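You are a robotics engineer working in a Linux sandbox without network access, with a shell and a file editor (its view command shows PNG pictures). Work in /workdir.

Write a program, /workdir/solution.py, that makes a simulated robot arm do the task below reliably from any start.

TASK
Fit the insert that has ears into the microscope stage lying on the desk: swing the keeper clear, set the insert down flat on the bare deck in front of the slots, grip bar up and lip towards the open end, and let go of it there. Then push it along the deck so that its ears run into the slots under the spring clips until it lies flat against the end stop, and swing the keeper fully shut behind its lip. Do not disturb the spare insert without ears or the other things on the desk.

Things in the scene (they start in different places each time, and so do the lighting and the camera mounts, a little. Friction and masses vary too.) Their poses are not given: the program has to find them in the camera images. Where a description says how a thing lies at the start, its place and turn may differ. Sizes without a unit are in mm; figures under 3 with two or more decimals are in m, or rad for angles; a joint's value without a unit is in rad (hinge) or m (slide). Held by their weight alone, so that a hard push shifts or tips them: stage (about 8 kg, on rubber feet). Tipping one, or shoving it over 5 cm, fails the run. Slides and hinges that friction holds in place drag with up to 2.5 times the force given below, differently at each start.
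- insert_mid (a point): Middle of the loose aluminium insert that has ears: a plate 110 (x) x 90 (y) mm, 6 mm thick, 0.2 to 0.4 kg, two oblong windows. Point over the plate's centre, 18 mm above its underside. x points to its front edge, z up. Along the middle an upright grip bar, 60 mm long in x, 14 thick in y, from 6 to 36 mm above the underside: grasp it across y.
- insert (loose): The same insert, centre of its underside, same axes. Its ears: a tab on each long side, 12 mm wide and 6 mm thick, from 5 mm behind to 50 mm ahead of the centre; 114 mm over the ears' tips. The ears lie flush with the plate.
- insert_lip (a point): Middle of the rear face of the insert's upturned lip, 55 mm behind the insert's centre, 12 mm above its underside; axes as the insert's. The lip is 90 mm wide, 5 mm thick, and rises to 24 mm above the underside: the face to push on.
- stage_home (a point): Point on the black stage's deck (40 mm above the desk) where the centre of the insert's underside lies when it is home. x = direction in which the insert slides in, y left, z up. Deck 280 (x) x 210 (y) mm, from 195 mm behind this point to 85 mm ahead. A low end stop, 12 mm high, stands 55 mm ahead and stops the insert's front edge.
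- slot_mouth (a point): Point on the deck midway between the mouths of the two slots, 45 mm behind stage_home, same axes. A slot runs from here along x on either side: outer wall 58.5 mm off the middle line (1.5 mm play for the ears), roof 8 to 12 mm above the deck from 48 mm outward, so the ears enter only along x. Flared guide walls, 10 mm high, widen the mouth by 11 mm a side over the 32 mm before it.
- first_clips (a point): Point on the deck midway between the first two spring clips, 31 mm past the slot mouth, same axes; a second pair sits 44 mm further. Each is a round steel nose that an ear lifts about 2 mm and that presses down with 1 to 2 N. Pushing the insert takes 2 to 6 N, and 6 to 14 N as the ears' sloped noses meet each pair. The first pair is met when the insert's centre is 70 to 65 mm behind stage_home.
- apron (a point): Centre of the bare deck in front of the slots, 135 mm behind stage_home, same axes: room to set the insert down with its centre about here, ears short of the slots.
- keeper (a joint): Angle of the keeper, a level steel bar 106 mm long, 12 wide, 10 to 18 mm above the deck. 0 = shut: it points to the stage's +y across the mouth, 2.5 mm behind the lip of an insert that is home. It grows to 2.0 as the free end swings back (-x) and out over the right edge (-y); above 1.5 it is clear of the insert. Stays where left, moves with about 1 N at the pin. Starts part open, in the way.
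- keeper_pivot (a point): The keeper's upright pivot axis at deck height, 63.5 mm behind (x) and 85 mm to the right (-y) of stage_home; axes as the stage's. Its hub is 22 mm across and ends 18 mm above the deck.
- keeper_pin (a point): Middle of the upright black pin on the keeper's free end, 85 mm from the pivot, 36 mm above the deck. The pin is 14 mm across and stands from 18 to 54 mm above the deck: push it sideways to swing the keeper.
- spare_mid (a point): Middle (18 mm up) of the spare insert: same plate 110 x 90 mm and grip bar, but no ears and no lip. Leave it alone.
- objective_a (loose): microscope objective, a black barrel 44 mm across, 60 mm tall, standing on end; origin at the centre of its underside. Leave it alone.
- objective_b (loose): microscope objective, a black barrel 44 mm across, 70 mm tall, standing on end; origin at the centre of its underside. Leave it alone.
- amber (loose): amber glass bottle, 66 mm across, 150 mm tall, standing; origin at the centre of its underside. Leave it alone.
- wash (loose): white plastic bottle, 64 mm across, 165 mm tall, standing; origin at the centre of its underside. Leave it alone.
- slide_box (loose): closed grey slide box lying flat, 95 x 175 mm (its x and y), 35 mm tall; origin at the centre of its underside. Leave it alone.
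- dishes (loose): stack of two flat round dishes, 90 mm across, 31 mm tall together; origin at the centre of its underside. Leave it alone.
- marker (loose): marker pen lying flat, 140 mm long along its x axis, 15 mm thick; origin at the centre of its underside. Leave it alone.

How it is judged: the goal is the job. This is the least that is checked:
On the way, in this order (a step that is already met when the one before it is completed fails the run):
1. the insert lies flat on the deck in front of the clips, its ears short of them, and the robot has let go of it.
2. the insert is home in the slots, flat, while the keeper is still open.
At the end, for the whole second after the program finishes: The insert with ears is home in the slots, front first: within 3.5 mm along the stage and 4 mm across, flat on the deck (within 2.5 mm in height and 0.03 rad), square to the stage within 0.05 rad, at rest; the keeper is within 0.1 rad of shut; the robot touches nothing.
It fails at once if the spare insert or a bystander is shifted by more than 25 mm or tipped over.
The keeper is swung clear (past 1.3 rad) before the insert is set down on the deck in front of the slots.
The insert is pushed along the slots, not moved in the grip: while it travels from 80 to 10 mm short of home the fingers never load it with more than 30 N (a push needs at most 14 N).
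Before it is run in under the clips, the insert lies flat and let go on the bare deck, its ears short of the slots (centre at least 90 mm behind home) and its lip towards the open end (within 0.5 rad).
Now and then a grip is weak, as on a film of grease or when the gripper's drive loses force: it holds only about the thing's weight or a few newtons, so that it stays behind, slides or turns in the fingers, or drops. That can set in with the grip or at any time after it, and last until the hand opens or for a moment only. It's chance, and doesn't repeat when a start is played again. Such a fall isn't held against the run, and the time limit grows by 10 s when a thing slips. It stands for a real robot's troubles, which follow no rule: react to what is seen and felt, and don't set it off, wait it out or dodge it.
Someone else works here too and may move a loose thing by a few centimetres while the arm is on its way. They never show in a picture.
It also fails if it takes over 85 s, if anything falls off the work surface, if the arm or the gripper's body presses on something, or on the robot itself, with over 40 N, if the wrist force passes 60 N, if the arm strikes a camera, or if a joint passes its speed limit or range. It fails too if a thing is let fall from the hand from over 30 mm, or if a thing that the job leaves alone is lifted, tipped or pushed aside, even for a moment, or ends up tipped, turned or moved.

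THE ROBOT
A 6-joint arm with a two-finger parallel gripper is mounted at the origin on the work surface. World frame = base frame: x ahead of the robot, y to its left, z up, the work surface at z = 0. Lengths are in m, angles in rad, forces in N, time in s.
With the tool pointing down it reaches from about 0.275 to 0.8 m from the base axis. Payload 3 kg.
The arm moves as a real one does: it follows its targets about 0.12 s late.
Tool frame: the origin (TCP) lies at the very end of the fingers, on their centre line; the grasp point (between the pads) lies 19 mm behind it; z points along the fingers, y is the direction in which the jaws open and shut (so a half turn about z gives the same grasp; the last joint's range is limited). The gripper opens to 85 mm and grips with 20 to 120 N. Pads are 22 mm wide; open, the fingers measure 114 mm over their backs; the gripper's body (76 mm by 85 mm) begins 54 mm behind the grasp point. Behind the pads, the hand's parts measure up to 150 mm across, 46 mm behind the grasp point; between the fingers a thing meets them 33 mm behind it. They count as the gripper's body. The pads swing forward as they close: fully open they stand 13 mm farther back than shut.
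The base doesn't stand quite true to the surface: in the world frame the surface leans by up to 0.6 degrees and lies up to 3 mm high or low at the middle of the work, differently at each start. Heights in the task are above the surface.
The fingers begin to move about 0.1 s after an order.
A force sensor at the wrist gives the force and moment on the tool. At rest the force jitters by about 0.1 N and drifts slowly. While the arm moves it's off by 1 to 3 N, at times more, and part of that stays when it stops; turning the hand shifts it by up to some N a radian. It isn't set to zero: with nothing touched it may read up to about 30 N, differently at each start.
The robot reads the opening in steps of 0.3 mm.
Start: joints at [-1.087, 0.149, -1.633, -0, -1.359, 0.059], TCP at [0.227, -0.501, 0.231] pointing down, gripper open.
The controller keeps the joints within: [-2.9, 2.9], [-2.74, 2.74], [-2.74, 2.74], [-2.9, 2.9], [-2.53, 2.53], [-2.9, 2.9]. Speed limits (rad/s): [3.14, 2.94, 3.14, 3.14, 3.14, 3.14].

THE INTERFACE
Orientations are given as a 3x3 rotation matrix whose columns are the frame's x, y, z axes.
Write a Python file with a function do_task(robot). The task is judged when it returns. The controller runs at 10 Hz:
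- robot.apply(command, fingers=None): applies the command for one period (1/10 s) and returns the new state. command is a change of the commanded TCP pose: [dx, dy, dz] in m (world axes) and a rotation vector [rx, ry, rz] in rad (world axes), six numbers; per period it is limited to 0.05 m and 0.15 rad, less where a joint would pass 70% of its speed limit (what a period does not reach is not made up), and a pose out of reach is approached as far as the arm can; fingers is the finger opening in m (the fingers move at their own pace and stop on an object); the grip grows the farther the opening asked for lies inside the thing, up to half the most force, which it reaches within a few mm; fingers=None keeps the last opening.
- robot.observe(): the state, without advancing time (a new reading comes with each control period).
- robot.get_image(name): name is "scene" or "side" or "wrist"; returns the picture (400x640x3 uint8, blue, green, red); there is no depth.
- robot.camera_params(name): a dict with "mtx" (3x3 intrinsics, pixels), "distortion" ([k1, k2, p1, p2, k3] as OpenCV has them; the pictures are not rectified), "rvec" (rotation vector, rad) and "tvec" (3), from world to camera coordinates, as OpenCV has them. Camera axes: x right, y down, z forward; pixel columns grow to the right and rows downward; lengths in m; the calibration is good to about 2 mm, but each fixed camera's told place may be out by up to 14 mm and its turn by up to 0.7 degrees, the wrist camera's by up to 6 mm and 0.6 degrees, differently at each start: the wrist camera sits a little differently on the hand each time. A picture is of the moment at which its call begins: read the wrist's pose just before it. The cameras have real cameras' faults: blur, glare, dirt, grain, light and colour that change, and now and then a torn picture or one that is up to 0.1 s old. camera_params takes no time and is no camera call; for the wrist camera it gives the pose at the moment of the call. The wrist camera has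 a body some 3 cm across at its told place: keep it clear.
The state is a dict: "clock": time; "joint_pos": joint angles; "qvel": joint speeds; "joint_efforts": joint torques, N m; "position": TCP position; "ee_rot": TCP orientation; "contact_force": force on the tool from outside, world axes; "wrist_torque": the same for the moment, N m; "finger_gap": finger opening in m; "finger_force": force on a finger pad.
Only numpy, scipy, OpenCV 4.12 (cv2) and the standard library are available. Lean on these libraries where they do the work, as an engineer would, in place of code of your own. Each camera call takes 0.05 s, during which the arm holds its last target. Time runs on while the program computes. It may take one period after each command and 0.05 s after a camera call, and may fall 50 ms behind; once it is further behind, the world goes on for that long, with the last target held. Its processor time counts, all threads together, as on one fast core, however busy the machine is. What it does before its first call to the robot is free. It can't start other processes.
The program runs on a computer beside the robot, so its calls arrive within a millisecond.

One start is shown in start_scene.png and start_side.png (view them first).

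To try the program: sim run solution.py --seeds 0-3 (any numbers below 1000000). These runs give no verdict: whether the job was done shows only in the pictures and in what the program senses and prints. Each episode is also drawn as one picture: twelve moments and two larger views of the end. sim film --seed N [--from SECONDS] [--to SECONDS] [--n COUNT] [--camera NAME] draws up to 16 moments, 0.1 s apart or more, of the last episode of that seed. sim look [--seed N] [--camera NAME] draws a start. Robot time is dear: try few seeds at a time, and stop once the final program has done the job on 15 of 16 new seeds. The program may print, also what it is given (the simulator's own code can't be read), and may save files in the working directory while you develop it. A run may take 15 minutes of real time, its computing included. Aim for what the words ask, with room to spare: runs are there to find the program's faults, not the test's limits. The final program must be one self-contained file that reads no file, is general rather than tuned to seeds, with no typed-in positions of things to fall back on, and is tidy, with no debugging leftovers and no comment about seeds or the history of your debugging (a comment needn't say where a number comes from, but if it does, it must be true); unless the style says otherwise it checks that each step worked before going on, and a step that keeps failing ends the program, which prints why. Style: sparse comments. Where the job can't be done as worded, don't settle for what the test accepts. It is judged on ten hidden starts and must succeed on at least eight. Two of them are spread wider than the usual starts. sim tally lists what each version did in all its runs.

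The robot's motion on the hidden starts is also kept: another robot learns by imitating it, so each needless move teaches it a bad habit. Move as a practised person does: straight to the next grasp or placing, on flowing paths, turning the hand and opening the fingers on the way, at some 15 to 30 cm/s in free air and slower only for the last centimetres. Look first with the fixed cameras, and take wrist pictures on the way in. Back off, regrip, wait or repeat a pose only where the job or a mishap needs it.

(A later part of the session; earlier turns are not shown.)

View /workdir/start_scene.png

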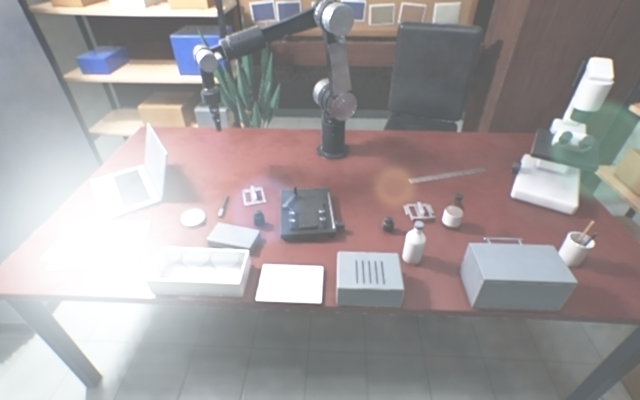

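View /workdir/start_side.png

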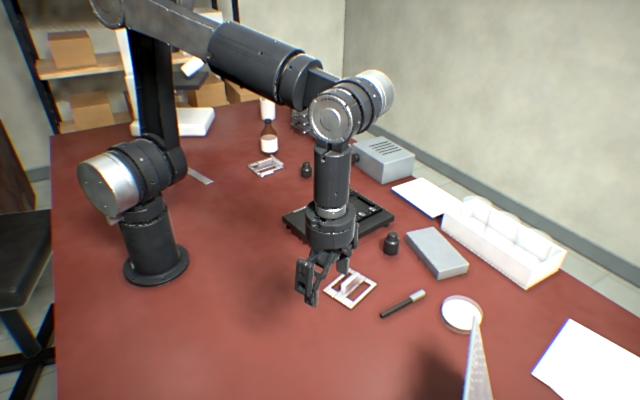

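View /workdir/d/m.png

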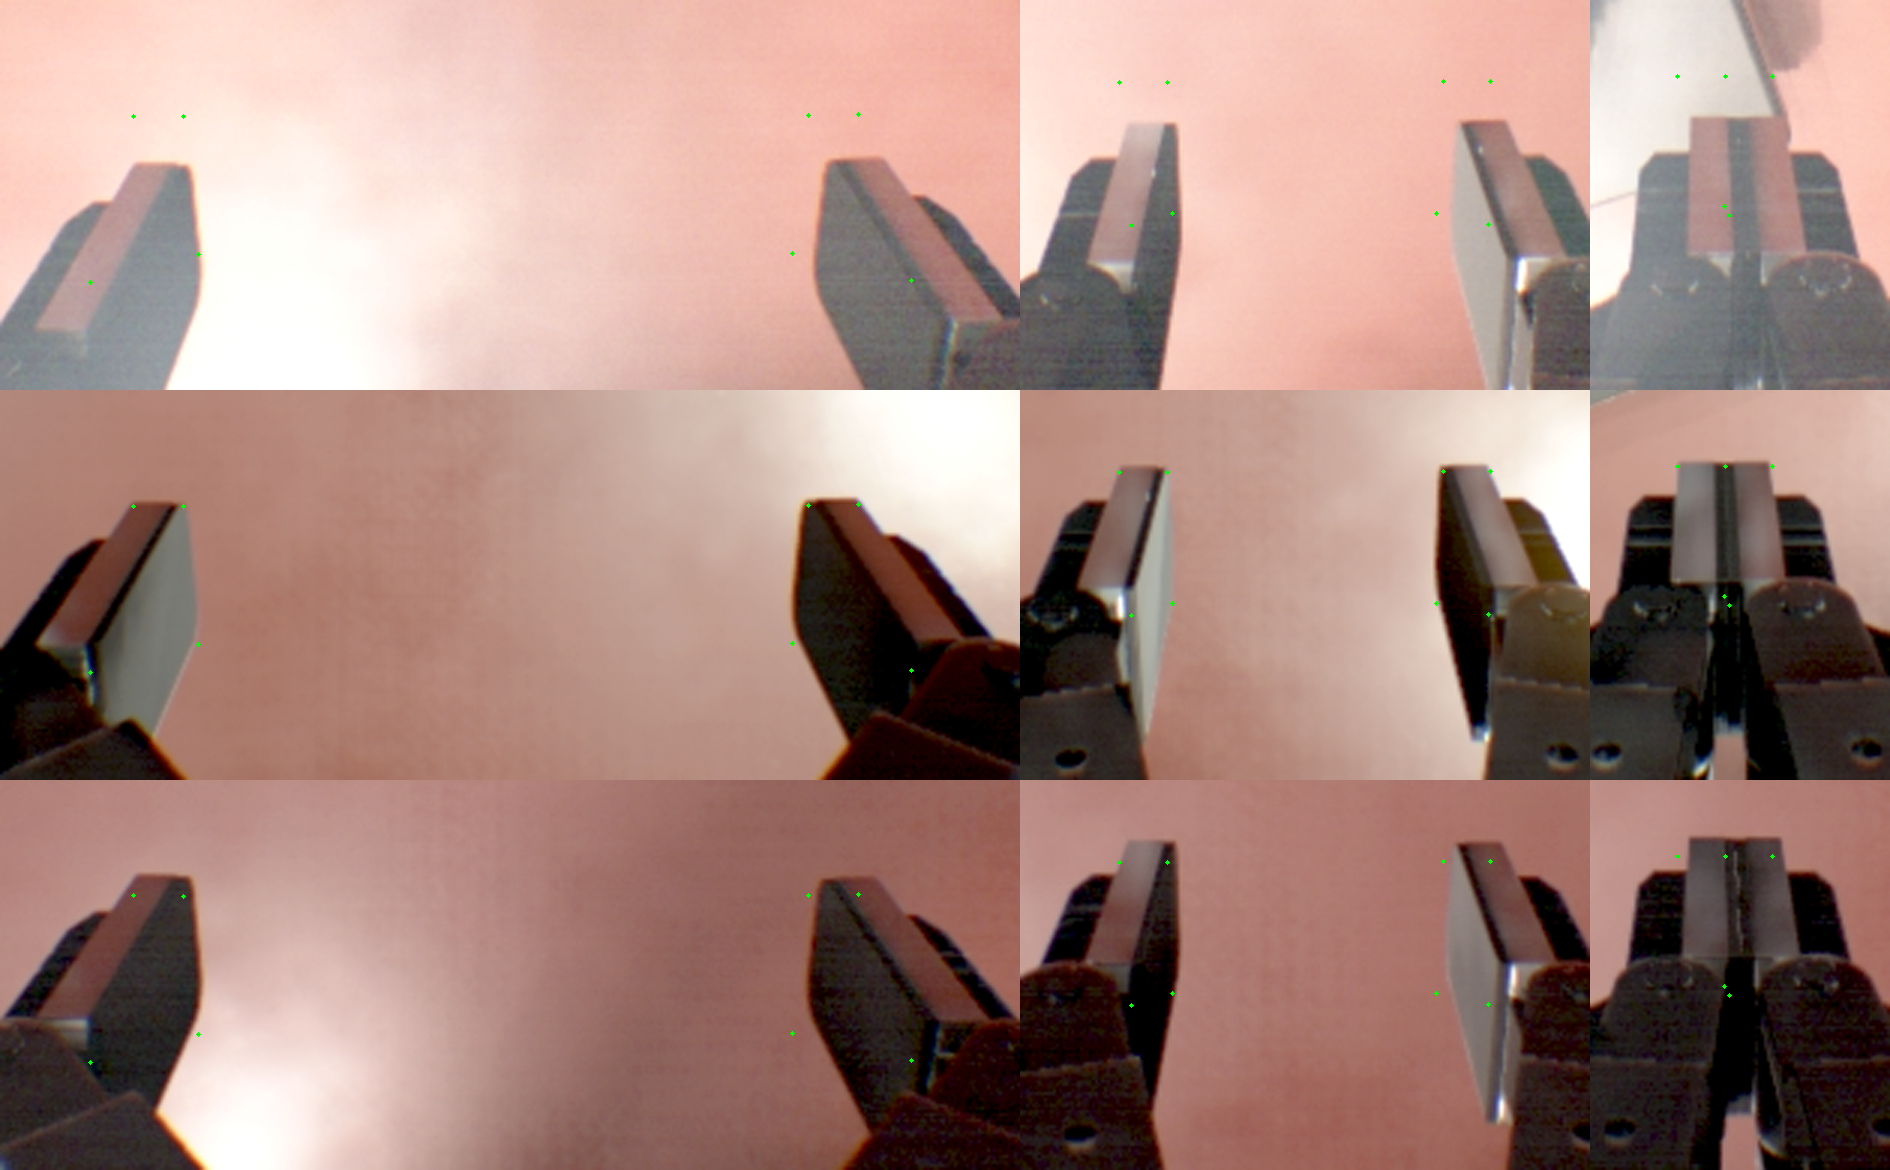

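```bash
cd /workdir; cat > vis.py <<'E'
import cv2
import numpy as np
from scipy.spatial.transform import Rotation

cv2.setNumThreads(1)
MM = 1e-3


# ---------------------------------------------------------------- geometry

def wrap(angle):
    return (angle + np.pi) % (2 * np.pi) - np.pi


def frame(rot, pos):
    T = np.eye(4)
    T[:3, :3], T[:3, 3] = rot, pos
    return T


def level(x, y, z, yaw):
    return frame(cv2.Rodrigues(np.array([0.0, 0.0, yaw]))[0], (x, y, z))


def carry(T, points):
    return np.asarray(points) @ T[:3, :3].T + T[:3, 3]


def yaw_of(T):
    return np.arctan2(T[1, 0], T[0, 0])


def tilt_of(T):
    return np.arccos(np.clip(T[2, 2], -1, 1))


def tool_frame(state):
    return frame(state["ee_rot"], state["position"])


# ---------------------------------------------------------------- edge models (mm)

def chain(z, *corners):
    return [((*a, z), (*b, z)) for a, b in zip(corners, corners[1:])]


def rect(x0, x1, y0, y1, z):
    return chain(z, (x0, y0), (x1, y0), (x1, y1), (x0, y1), (x0, y0))


def ring(x, y, radius, z):
    return chain(z, *[(x + radius * np.cos(a), y + radius * np.sin(a)) for a in np.linspace(0, 2 * np.pi, 13)])


def both_sides(lines):
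    return lines + [((a[0], -a[1], a[2]), (b[0], -b[1], b[2])) for a, b in lines]


class Model:
    """Points along a thing's edges, and the boxes (lower, upper corner) that can hide them."""

    def __init__(self, lines, spacing, boxes=()):
        points, tangents = [], []
        for a, b in np.array(lines, float):
            length = np.linalg.norm(b - a)
            n = max(1, round(length / spacing))
            points += [a + (b - a) * (i + 0.5) / n for i in range(n)]
            tangents += [(b - a) / length] * n
        self.points, self.tangents = np.array(points) * MM, np.array(tangents)
        self.boxes = np.array(boxes, float).reshape(-1, 2, 3) * MM


def behind_boxes(points, eye, boxes):
    ray = (eye - points)[:, None, None] + 1e-12
    t = (boxes[None] - points[:, None, None]) / ray
    enter, leave = t.min(2).max(2), t.max(2).min(2)
    return ((leave > np.maximum(enter, 0.002)) & (enter < 1)).any(1)


def pad_setback(gap):
    return 13 * (gap / 85) ** 2.4


def pad_model(gap):
    y, z = gap / 2, -pad_setback(gap)
    tip, heel = (11, y, z), (-11, y, z)
    back = (11, y + 7, z)
    return Model(both_sides([(tip, back), (tip, heel), (heel, (-11, y, z - 14)), (back, (11, y + 7, z - 12))]), 1.2)


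def hand_boxes(gap):
    y, z = gap / 2, -pad_setback(gap)
    return MM * np.array([[(-13, y - 2, z - 45), (13, y + 17, z + 2)],
                          [(-13, -y - 17, z - 45), (13, 2 - y, z + 2)],
                          [(-20, y - 6, z - 70), (16, y + 42, z - 33)],
                          [(-20, -y - 42, z - 70), (16, 6 - y, z - 33)],
                          [(-40, -80, -110), (22, 80, -55)]])


# ---------------------------------------------------------------- pictures

class View:
    """One picture with its camera; `hand` is the robot's state for a wrist picture."""

    def __init__(self, image, params, mount=None, hand=None):
        self.image = cv2.GaussianBlur(image.astype(np.float32), (0, 0), 0.7)
        self.mtx, self.dist = np.array(params["mtx"], float), np.array(params["distortion"], float)
        self.T = frame(cv2.Rodrigues(np.array(params["rvec"], float))[0], params["tvec"])
        self.hand = hand
        if mount is not None:
            self.T = mount @ np.linalg.inv(tool_frame(hand))
        self.eye = np.linalg.inv(self.T)[:3, 3]

    def project(self, points):
        """Pixels of world points, and their derivatives by those points."""
        uv, jac = cv2.projectPoints(carry(self.T, points), np.zeros(3), np.zeros(3), self.mtx, self.dist)
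        return uv[:, 0], jac[:, 3:6].reshape(-1, 2, 3) @ self.T[:3, :3]

    def sees(self, points):
        cam = carry(self.T, points)
        ok = (np.abs(cam[:, :2]) < 1.2 * cam[:, 2:]).all(1)
        uv = self.project(points)[0]
        ok &= ((uv > 5) & (uv < np.array(self.image.shape[1::-1]) - 6)).all(1)
        if self.hand is not None:
            to_tool = np.linalg.inv(tool_frame(self.hand))
            ok &= ~behind_boxes(carry(to_tool, points), carry(to_tool, self.eye), hand_boxes(self.hand["finger_gap"] / MM))
        return ok

    def unhidden(self, model, pose):
        return ~behind_boxes(model.points, carry(np.linalg.inv(pose), self.eye), model.boxes)

    def visible(self, model, pose):
        return self.sees(carry(pose, model.points)) & self.unhidden(model, pose)

    def from_above(self, corner, size, step):
        """The level plane through `corner` as an image: columns along x, rows along y."""
        H = self.T[:3] @ np.array([[step, 0, corner[0]], [0, step, corner[1]], [0, 0, corner[2]], [0, 0, 1]])
        maps = cv2.initUndistortRectifyMap(self.mtx, self.dist, np.linalg.inv(H), np.eye(3), size, cv2.CV_32FC1)
        return cv2.remap(self.image, *maps, cv2.INTER_LINEAR, borderMode=cv2.BORDER_REPLICATE)

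    def edges(self, points, tangents, reach):
        """For each model point: pixel, normal, derivative, offset of the nearest clear edge, and its clarity (0 to 1)."""
        uv, jac = self.project(points)
        along = np.einsum("nij,nj->ni", jac, tangents)
        along /= np.linalg.norm(along, axis=1, keepdims=True)
        normal = along[:, ::-1] * (1, -1)
        steps = np.arange(-reach - 2, reach + 3)
        grid = (uv[:, None, None] + normal[:, None, None] * steps[:, None, None]
                + along[:, None, None] * np.array([-2, 0, 2])[:, None]).astype(np.float32)
        strip = cv2.remap(self.image, grid.reshape(len(uv), -1, 2), None, cv2.INTER_LINEAR, borderMode=cv2.BORDER_REPLICATE)
        strip = strip.reshape(len(uv), len(steps), 3, 3).mean(2)
        slope = np.linalg.norm(strip[:, 2:] - strip[:, :-2], axis=2)
        left, mid, right = slope[:, :-2], slope[:, 1:-1], slope[:, 2:]
        merit = np.sqrt(mid) * ((mid >= left) & (mid > right)) * np.exp(-0.5 * (steps[2:-2] / reach) ** 2)
        pick = np.arange(len(uv)), merit.argmax(1)
        left, mid, right = left[pick], mid[pick], right[pick]
        offset = steps[2:-2][pick[1]] + np.clip(0.5 * (right - left) / (2 * mid - left - right + 1e-6), -0.5, 0.5)
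        return uv, normal, jac, offset, (merit[pick] > 0) * mid ** 2 / (mid ** 2 + 12 ** 2)

    def support(self, model, pose):
        """Per visible model point: how well an edge in the picture bears it out (0 to 1)."""
        ok = self.visible(model, pose)
        if not ok.any():
            return np.zeros(0)
        *_, offset, clarity = self.edges(carry(pose, model.points[ok]), model.tangents[ok] @ pose[:3, :3].T, 4)
        return clarity * np.exp(-0.5 * (offset / 1.5) ** 2)

    def fit(self, model, start, sigma, reaches=(7, 4, 3)):
        """Pose that lays the model on the picture's edges, held to `start` by `sigma` (shift, turn)."""
        pose, change, prior = start.copy(), np.zeros(6), np.diag(np.array(sigma) ** -2.0)
        for reach in reaches:
            ok = self.visible(model, pose)
            if ok.sum() < 12:
                break
            points = carry(pose, model.points[ok])
            _, normal, jac, offset, clarity = self.edges(points, model.tangents[ok] @ pose[:3, :3].T, reach)
            shift = np.einsum("ni,nij->nj", normal, jac)
            J = np.hstack([shift, np.cross(points - pose[:3, 3], shift)])
            step = np.zeros(6)
            for scale in np.linspace(reach, reach / 3, 5):
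                weight = clarity / (1 + ((offset - J @ step) / scale) ** 2) ** 2 / 2.5 ** 2
                step = np.linalg.solve((J.T * weight) @ J + prior, (J.T * weight) @ offset - prior @ change)
            change += step
            pose = frame(cv2.Rodrigues(change[3:])[0] @ start[:3, :3], start[:3, 3] + change[:3])
        return pose

    def match_maps(self, model, centre, half, step, yaws):
        """Agreement of edge directions for the model lying level at each yaw and place within `half` of `centre`.

        Returns the maps (yaw, y, x) and the world x and y of their cells."""
        centre = np.asarray(centre, float)
        z = centre[2] + np.median(model.points[:, 2])
        r = int(np.linalg.norm(model.points[:, :2], axis=1).max() / step) + 8
        n = np.ceil(np.array(half) / step).astype(int)
        top = self.from_above((*(centre[:2] - (n + r) * step), z), tuple(2 * (n + r) + 1), step)
        gx, gy = cv2.Sobel(top, -1, 1, 0), cv2.Sobel(top, -1, 0, 1)
        xx, yy, xy = (cv2.transform(g, np.ones((1, 3))) for g in (gx * gx, gy * gy, gx * gy))
        energy = xx + yy + 6 * np.median(xx + yy) + 100
        field = cv2.GaussianBlur(np.dstack([(xx - yy) / energy, 2 * xy / energy]), (0, 0), 0.8)
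        maps = []
        for yaw in yaws:
            pose = level(*centre, yaw)
            ok = self.unhidden(model, pose)
            points, tangents = carry(pose, model.points[ok]), model.tangents[ok] @ pose[:3, :3].T
            flat = self.eye + (points - self.eye) * (z - self.eye[2]) / (points[:, 2:] - self.eye[2])
            cell = np.clip(np.rint((flat - centre)[:, :2] / step).astype(int) + r, 0, 2 * r)
            double = 2 * np.arctan2(tangents[:, 1], tangents[:, 0])
            template = np.zeros((2 * r + 1, 2 * r + 1, 2), np.float32)
            np.add.at(template, (cell[:, 1], cell[:, 0]), -np.c_[np.cos(double), np.sin(double)] / len(cell))
            maps.append(cv2.matchTemplate(field, template, cv2.TM_CCORR))
        return np.array(maps), *(centre[i] + np.arange(-n[i], n[i] + 1) * step for i in (0, 1))

    def search(self, model, centre, half, step, yaws):
        maps, xs, ys = self.match_maps(model, centre, (half, half), step, yaws)
        k, j, i = np.unravel_index(maps.argmax(), maps.shape)
        return level(xs[i], ys[j], centre[2], yaws[k]), maps[k, j, i]


def find_mount(view):
    """Tool-to-camera transform that puts the finger pads where the picture shows them, and its support."""
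    state, view.hand = view.hand, None
    pads, tool = pad_model(state["finger_gap"] / MM), tool_frame(state)
    starts = [tool @ level(x * MM, y * MM, 0, 0) for x in (-6, 0, 6) for y in (-5, 0, 5)]
    fits = [view.fit(pads, start, [0.006] * 3 + [0.005] * 3, (9, 6, 4, 3)) for start in starts]
    scores = [view.support(pads, pose).mean() for pose in fits]
    return view.T @ fits[np.argmax(scores)], max(scores)
E
cat > a4.py <<'E'
import pickle,glob,time
from vis import *
np.set_printoptions(precision=4,suppress=True,linewidth=200)
DECK=Model(rect(-195,85,-105,105,0)+ring(-63.5,-85,11,18),8)
PL=Model(rect(-55,55,-45,45,6),5)
orth=[];oi=[]
for k,f in enumerate(sorted(glob.glob('d/sv_*'))):
    log,tr=pickle.load(open(f,'rb'))
    W=[l for l in log if l[0]=='wrist']
    _,s,c,im=W[0]; t=time.time()
    v=View(im,c,None,s); told=v.T@tool_frame(s)
    M,sc=find_mount(v); print('mount',sc,time.time()-t,np.linalg.inv(M)[:3,3]-np.linalg.inv(told)[:3,3],Rotation.from_matrix(M[:3,:3]@told[:3,:3].T).as_rotvec())
    v=View(log[0][3],log[0][2]); t=time.time()
    P,sc=v.search(DECK,(.55,0,.04),.15,.004,np.arange(-.6,.6,.05)); print(P[:3,3],yaw_of(P),sc,time.time()-t)
    for i in range(4,18):
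        _,s,c,im=W[i]; v=View(im,c,M,s); t=time.time()
        Q,sc=v.search(DECK,P[:3,3],.04,.003,yaw_of(P)+np.arange(-.1,.11,.025))
        F=v.fit(DECK,Q,[.05,.05,.006,.012,.012,.2]); su=v.support(DECK,F)
        print(i,F[:3,3],round(yaw_of(F),4),F[:2,2],len(su),su.mean().round(2),round(time.time()-t,3),np.abs(s['qvel']).max().round(2))
        if i in (6,15):
            v.T=v.T@F; orth.append(np.hstack([v.from_above((-.21,-.12,z),(640,480),.0005) for z in (0,.012)]))
cv2.imwrite('d/m.png',np.vstack([orth[i] for i in (0,1,2,3)]))
E
python3 a4.py
```

View /workdir/d/m.png

```text
mount 0.7843845307377864 0.030956745147705078 [ 0.0034 -0.0017  0.0046] [-0.0001 -0.0002 -0.0001]
[0.55  0.084 0.04 ] -0.2999999999999997 0.44548905 0.0629568099975586
4 [0.5745 0.096  0.0388] -0.2633 [ 0.0003 -0.0007] 48 0.77 0.025 0.6
5 [0.5762 0.0864 0.0378] -0.2617 [-0.0032  0.0023] 87 0.78 0.025 0.41
6 [0.5771 0.0857 0.0352] -0.2662 [-0.0017  0.0039] 94 0.8 0.025 0.01
7 [0.5504 0.0925 0.0372] -0.27 [0.0007 0.0019] 84 0.73 0.026 0.27
8 [0.5442 0.0941 0.0377] -0.271 [ 0.001  -0.0004] 63 0.75 0.026 0.23
9 [0.5746 0.0859 0.0373] -0.2696 [-0.0007  0.0017] 45 0.8 0.026 0.0
10 [0.574  0.0863 0.0366] -0.2647 [-0.0012 -0.0004] 70 0.68 0.026 1.23
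11 [0.573  0.0864 0.0359] -0.2562 [ 0.0013 -0.0005] 75 0.65 0.026 1.09
12 [0.5723 0.086  0.0361] -0.2568 [-0.0022 -0.0016] 70 0.8 0.027 0.01
13 [0.5723 0.0856 0.0357] -0.263 [-0.0014  0.0023] 77 0.68 0.027 0.4
14 [0.5717 0.0857 0.0345] -0.2634 [-0.0004  0.0024] 86 0.69 0.026 0.35
15 [0.5713 0.0859 0.0332] -0.2636 [0.0012 0.0012] 92 0.81 0.026 0.0
16 [0.5741 0.0842 0.0359] -0.2606 [-0.004   0.0005] 87 0.62 0.026 0.6
17 [0.5755 0.0809 0.0355] -0.2553 [-0.0016 -0.0036] 81 0.84 0.025 0.38
mount 0.7598995818504666 0.029820680618286133 [-0.0006  0.0001 -0.0015] [-0.0001 -0.0001 -0.0002]
[0.598 0.012 0.04 ] -0.24999999999999967 0.39676264 0.06532716751098633
4 [0.6168 0.0205 0.0376] -0.2134 [-0.0018  0.0027] 64 0.69 0.026 0.6
5 [0.6178 0.0177 0.0354] -0.2183 [-0.0003  0.0054] 94 0.82 0.025 0.4
6 [0.6176 0.0167 0.0332] -0.2224 [0.0056 0.0045] 91 0.88 0.026 0.01
7 [0.6179 0.0165 0.0336] -0.2246 [0.0062 0.0031] 87 0.87 0.028 0.28
8 [0.6184 0.0167 0.0342] -0.2238 [0.0075 0.0035] 78 0.86 0.025 0.23
9 [0.6185 0.0168 0.0349] -0.2235 [0.003 0.002] 69 0.84 0.026 0.0
10 [0.6183 0.0169 0.0355] -0.2228 [-0.0012  0.0042] 66 0.77 0.026 1.23
11 [0.6188 0.0176 0.0353] -0.2131 [-0.      0.0051] 68 0.7 0.026 1.09
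12 [0.6193 0.017  0.0378] -0.2192 [-0.0012 -0.0023] 67 0.86 0.026 0.01
13 [0.6189 0.0165 0.038 ] -0.2233 [0.0004 0.0005] 74 0.78 0.026 0.4
14 [0.6162 0.0156 0.0334] -0.2224 [0.0011 0.0028] 82 0.78 0.026 0.35
15 [0.6158 0.0158 0.0327] -0.2198 [0.0029 0.0022] 86 0.82 0.026 0.0
16 [0.6193 0.0168 0.0366] -0.2135 [-0.0015 -0.0005] 82 0.62 0.025 0.6
17 [0.6213 0.0136 0.0375] -0.2259 [-0.0009 -0.0024] 56 0.86 0.026 0.38
mount 0.7945012797626544 0.0264892578125 [-0.0038 -0.0013  0.0001] [-0.0001  0.0001  0.0001]
[ 0.654 -0.056  0.04 ] -0.09999999999999953 0.4543464 0.06188344955444336
4 [ 0.6557 -0.0441  0.0323] -0.1204 [-0.0032  0.0069] 73 0.74 0.025 0.6
5 [ 0.654  -0.047   0.0308] -0.1215 [-0.0064  0.0026] 62 0.74 0.025 0.41
6 [ 0.6534 -0.0492  0.0287] -0.1296 [-0.0057  0.0004] 60 0.81 0.025 0.01
7 [ 0.6542 -0.051   0.0325] -0.1319 [-0.0043  0.0005] 55 0.79 0.025 0.27
8 [ 0.6544 -0.0506  0.0322] -0.1319 [-0.0044  0.0006] 51 0.82 0.025 0.23
9 [ 0.6552 -0.0535  0.0389] -0.1298 [-0.0011  0.0002] 47 0.79 0.025 0.0
10 [ 0.6552 -0.0449  0.0357] -0.1099 [-0.0033  0.0004] 47 0.7 0.025 1.23
11 [ 0.6546 -0.0474  0.033 ] -0.1132 [-0.0042 -0.0004] 48 0.72 0.026 1.09
12 [ 0.655  -0.0471  0.0353] -0.1169 [-0.0034 -0.001 ] 60 0.82 0.025 0.01
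13 [ 0.655  -0.0476  0.036 ] -0.119 [-0.004  -0.0022] 69 0.76 0.026 0.4
14 [ 0.6548 -0.0476  0.0356] -0.1168 [-0.0031 -0.0022] 74 0.71 0.027 0.35
15 [ 0.6545 -0.0473  0.035 ] -0.1161 [-0.0025 -0.0021] 77 0.68 0.027 0.0
16 [ 0.6548 -0.0482  0.0356] -0.1153 [-0.0031 -0.0025] 59 0.61 0.026 0.6
17 [ 0.6471 -0.0477  0.04  ] -0.205 [ 0. -0.] 42 0.25 0.025 0.38
[ WARN:0@1.810] global loadsave.cpp:1063 imwrite_ Unsupported depth image for selected encoder is fallbacked to CV_8U.
```

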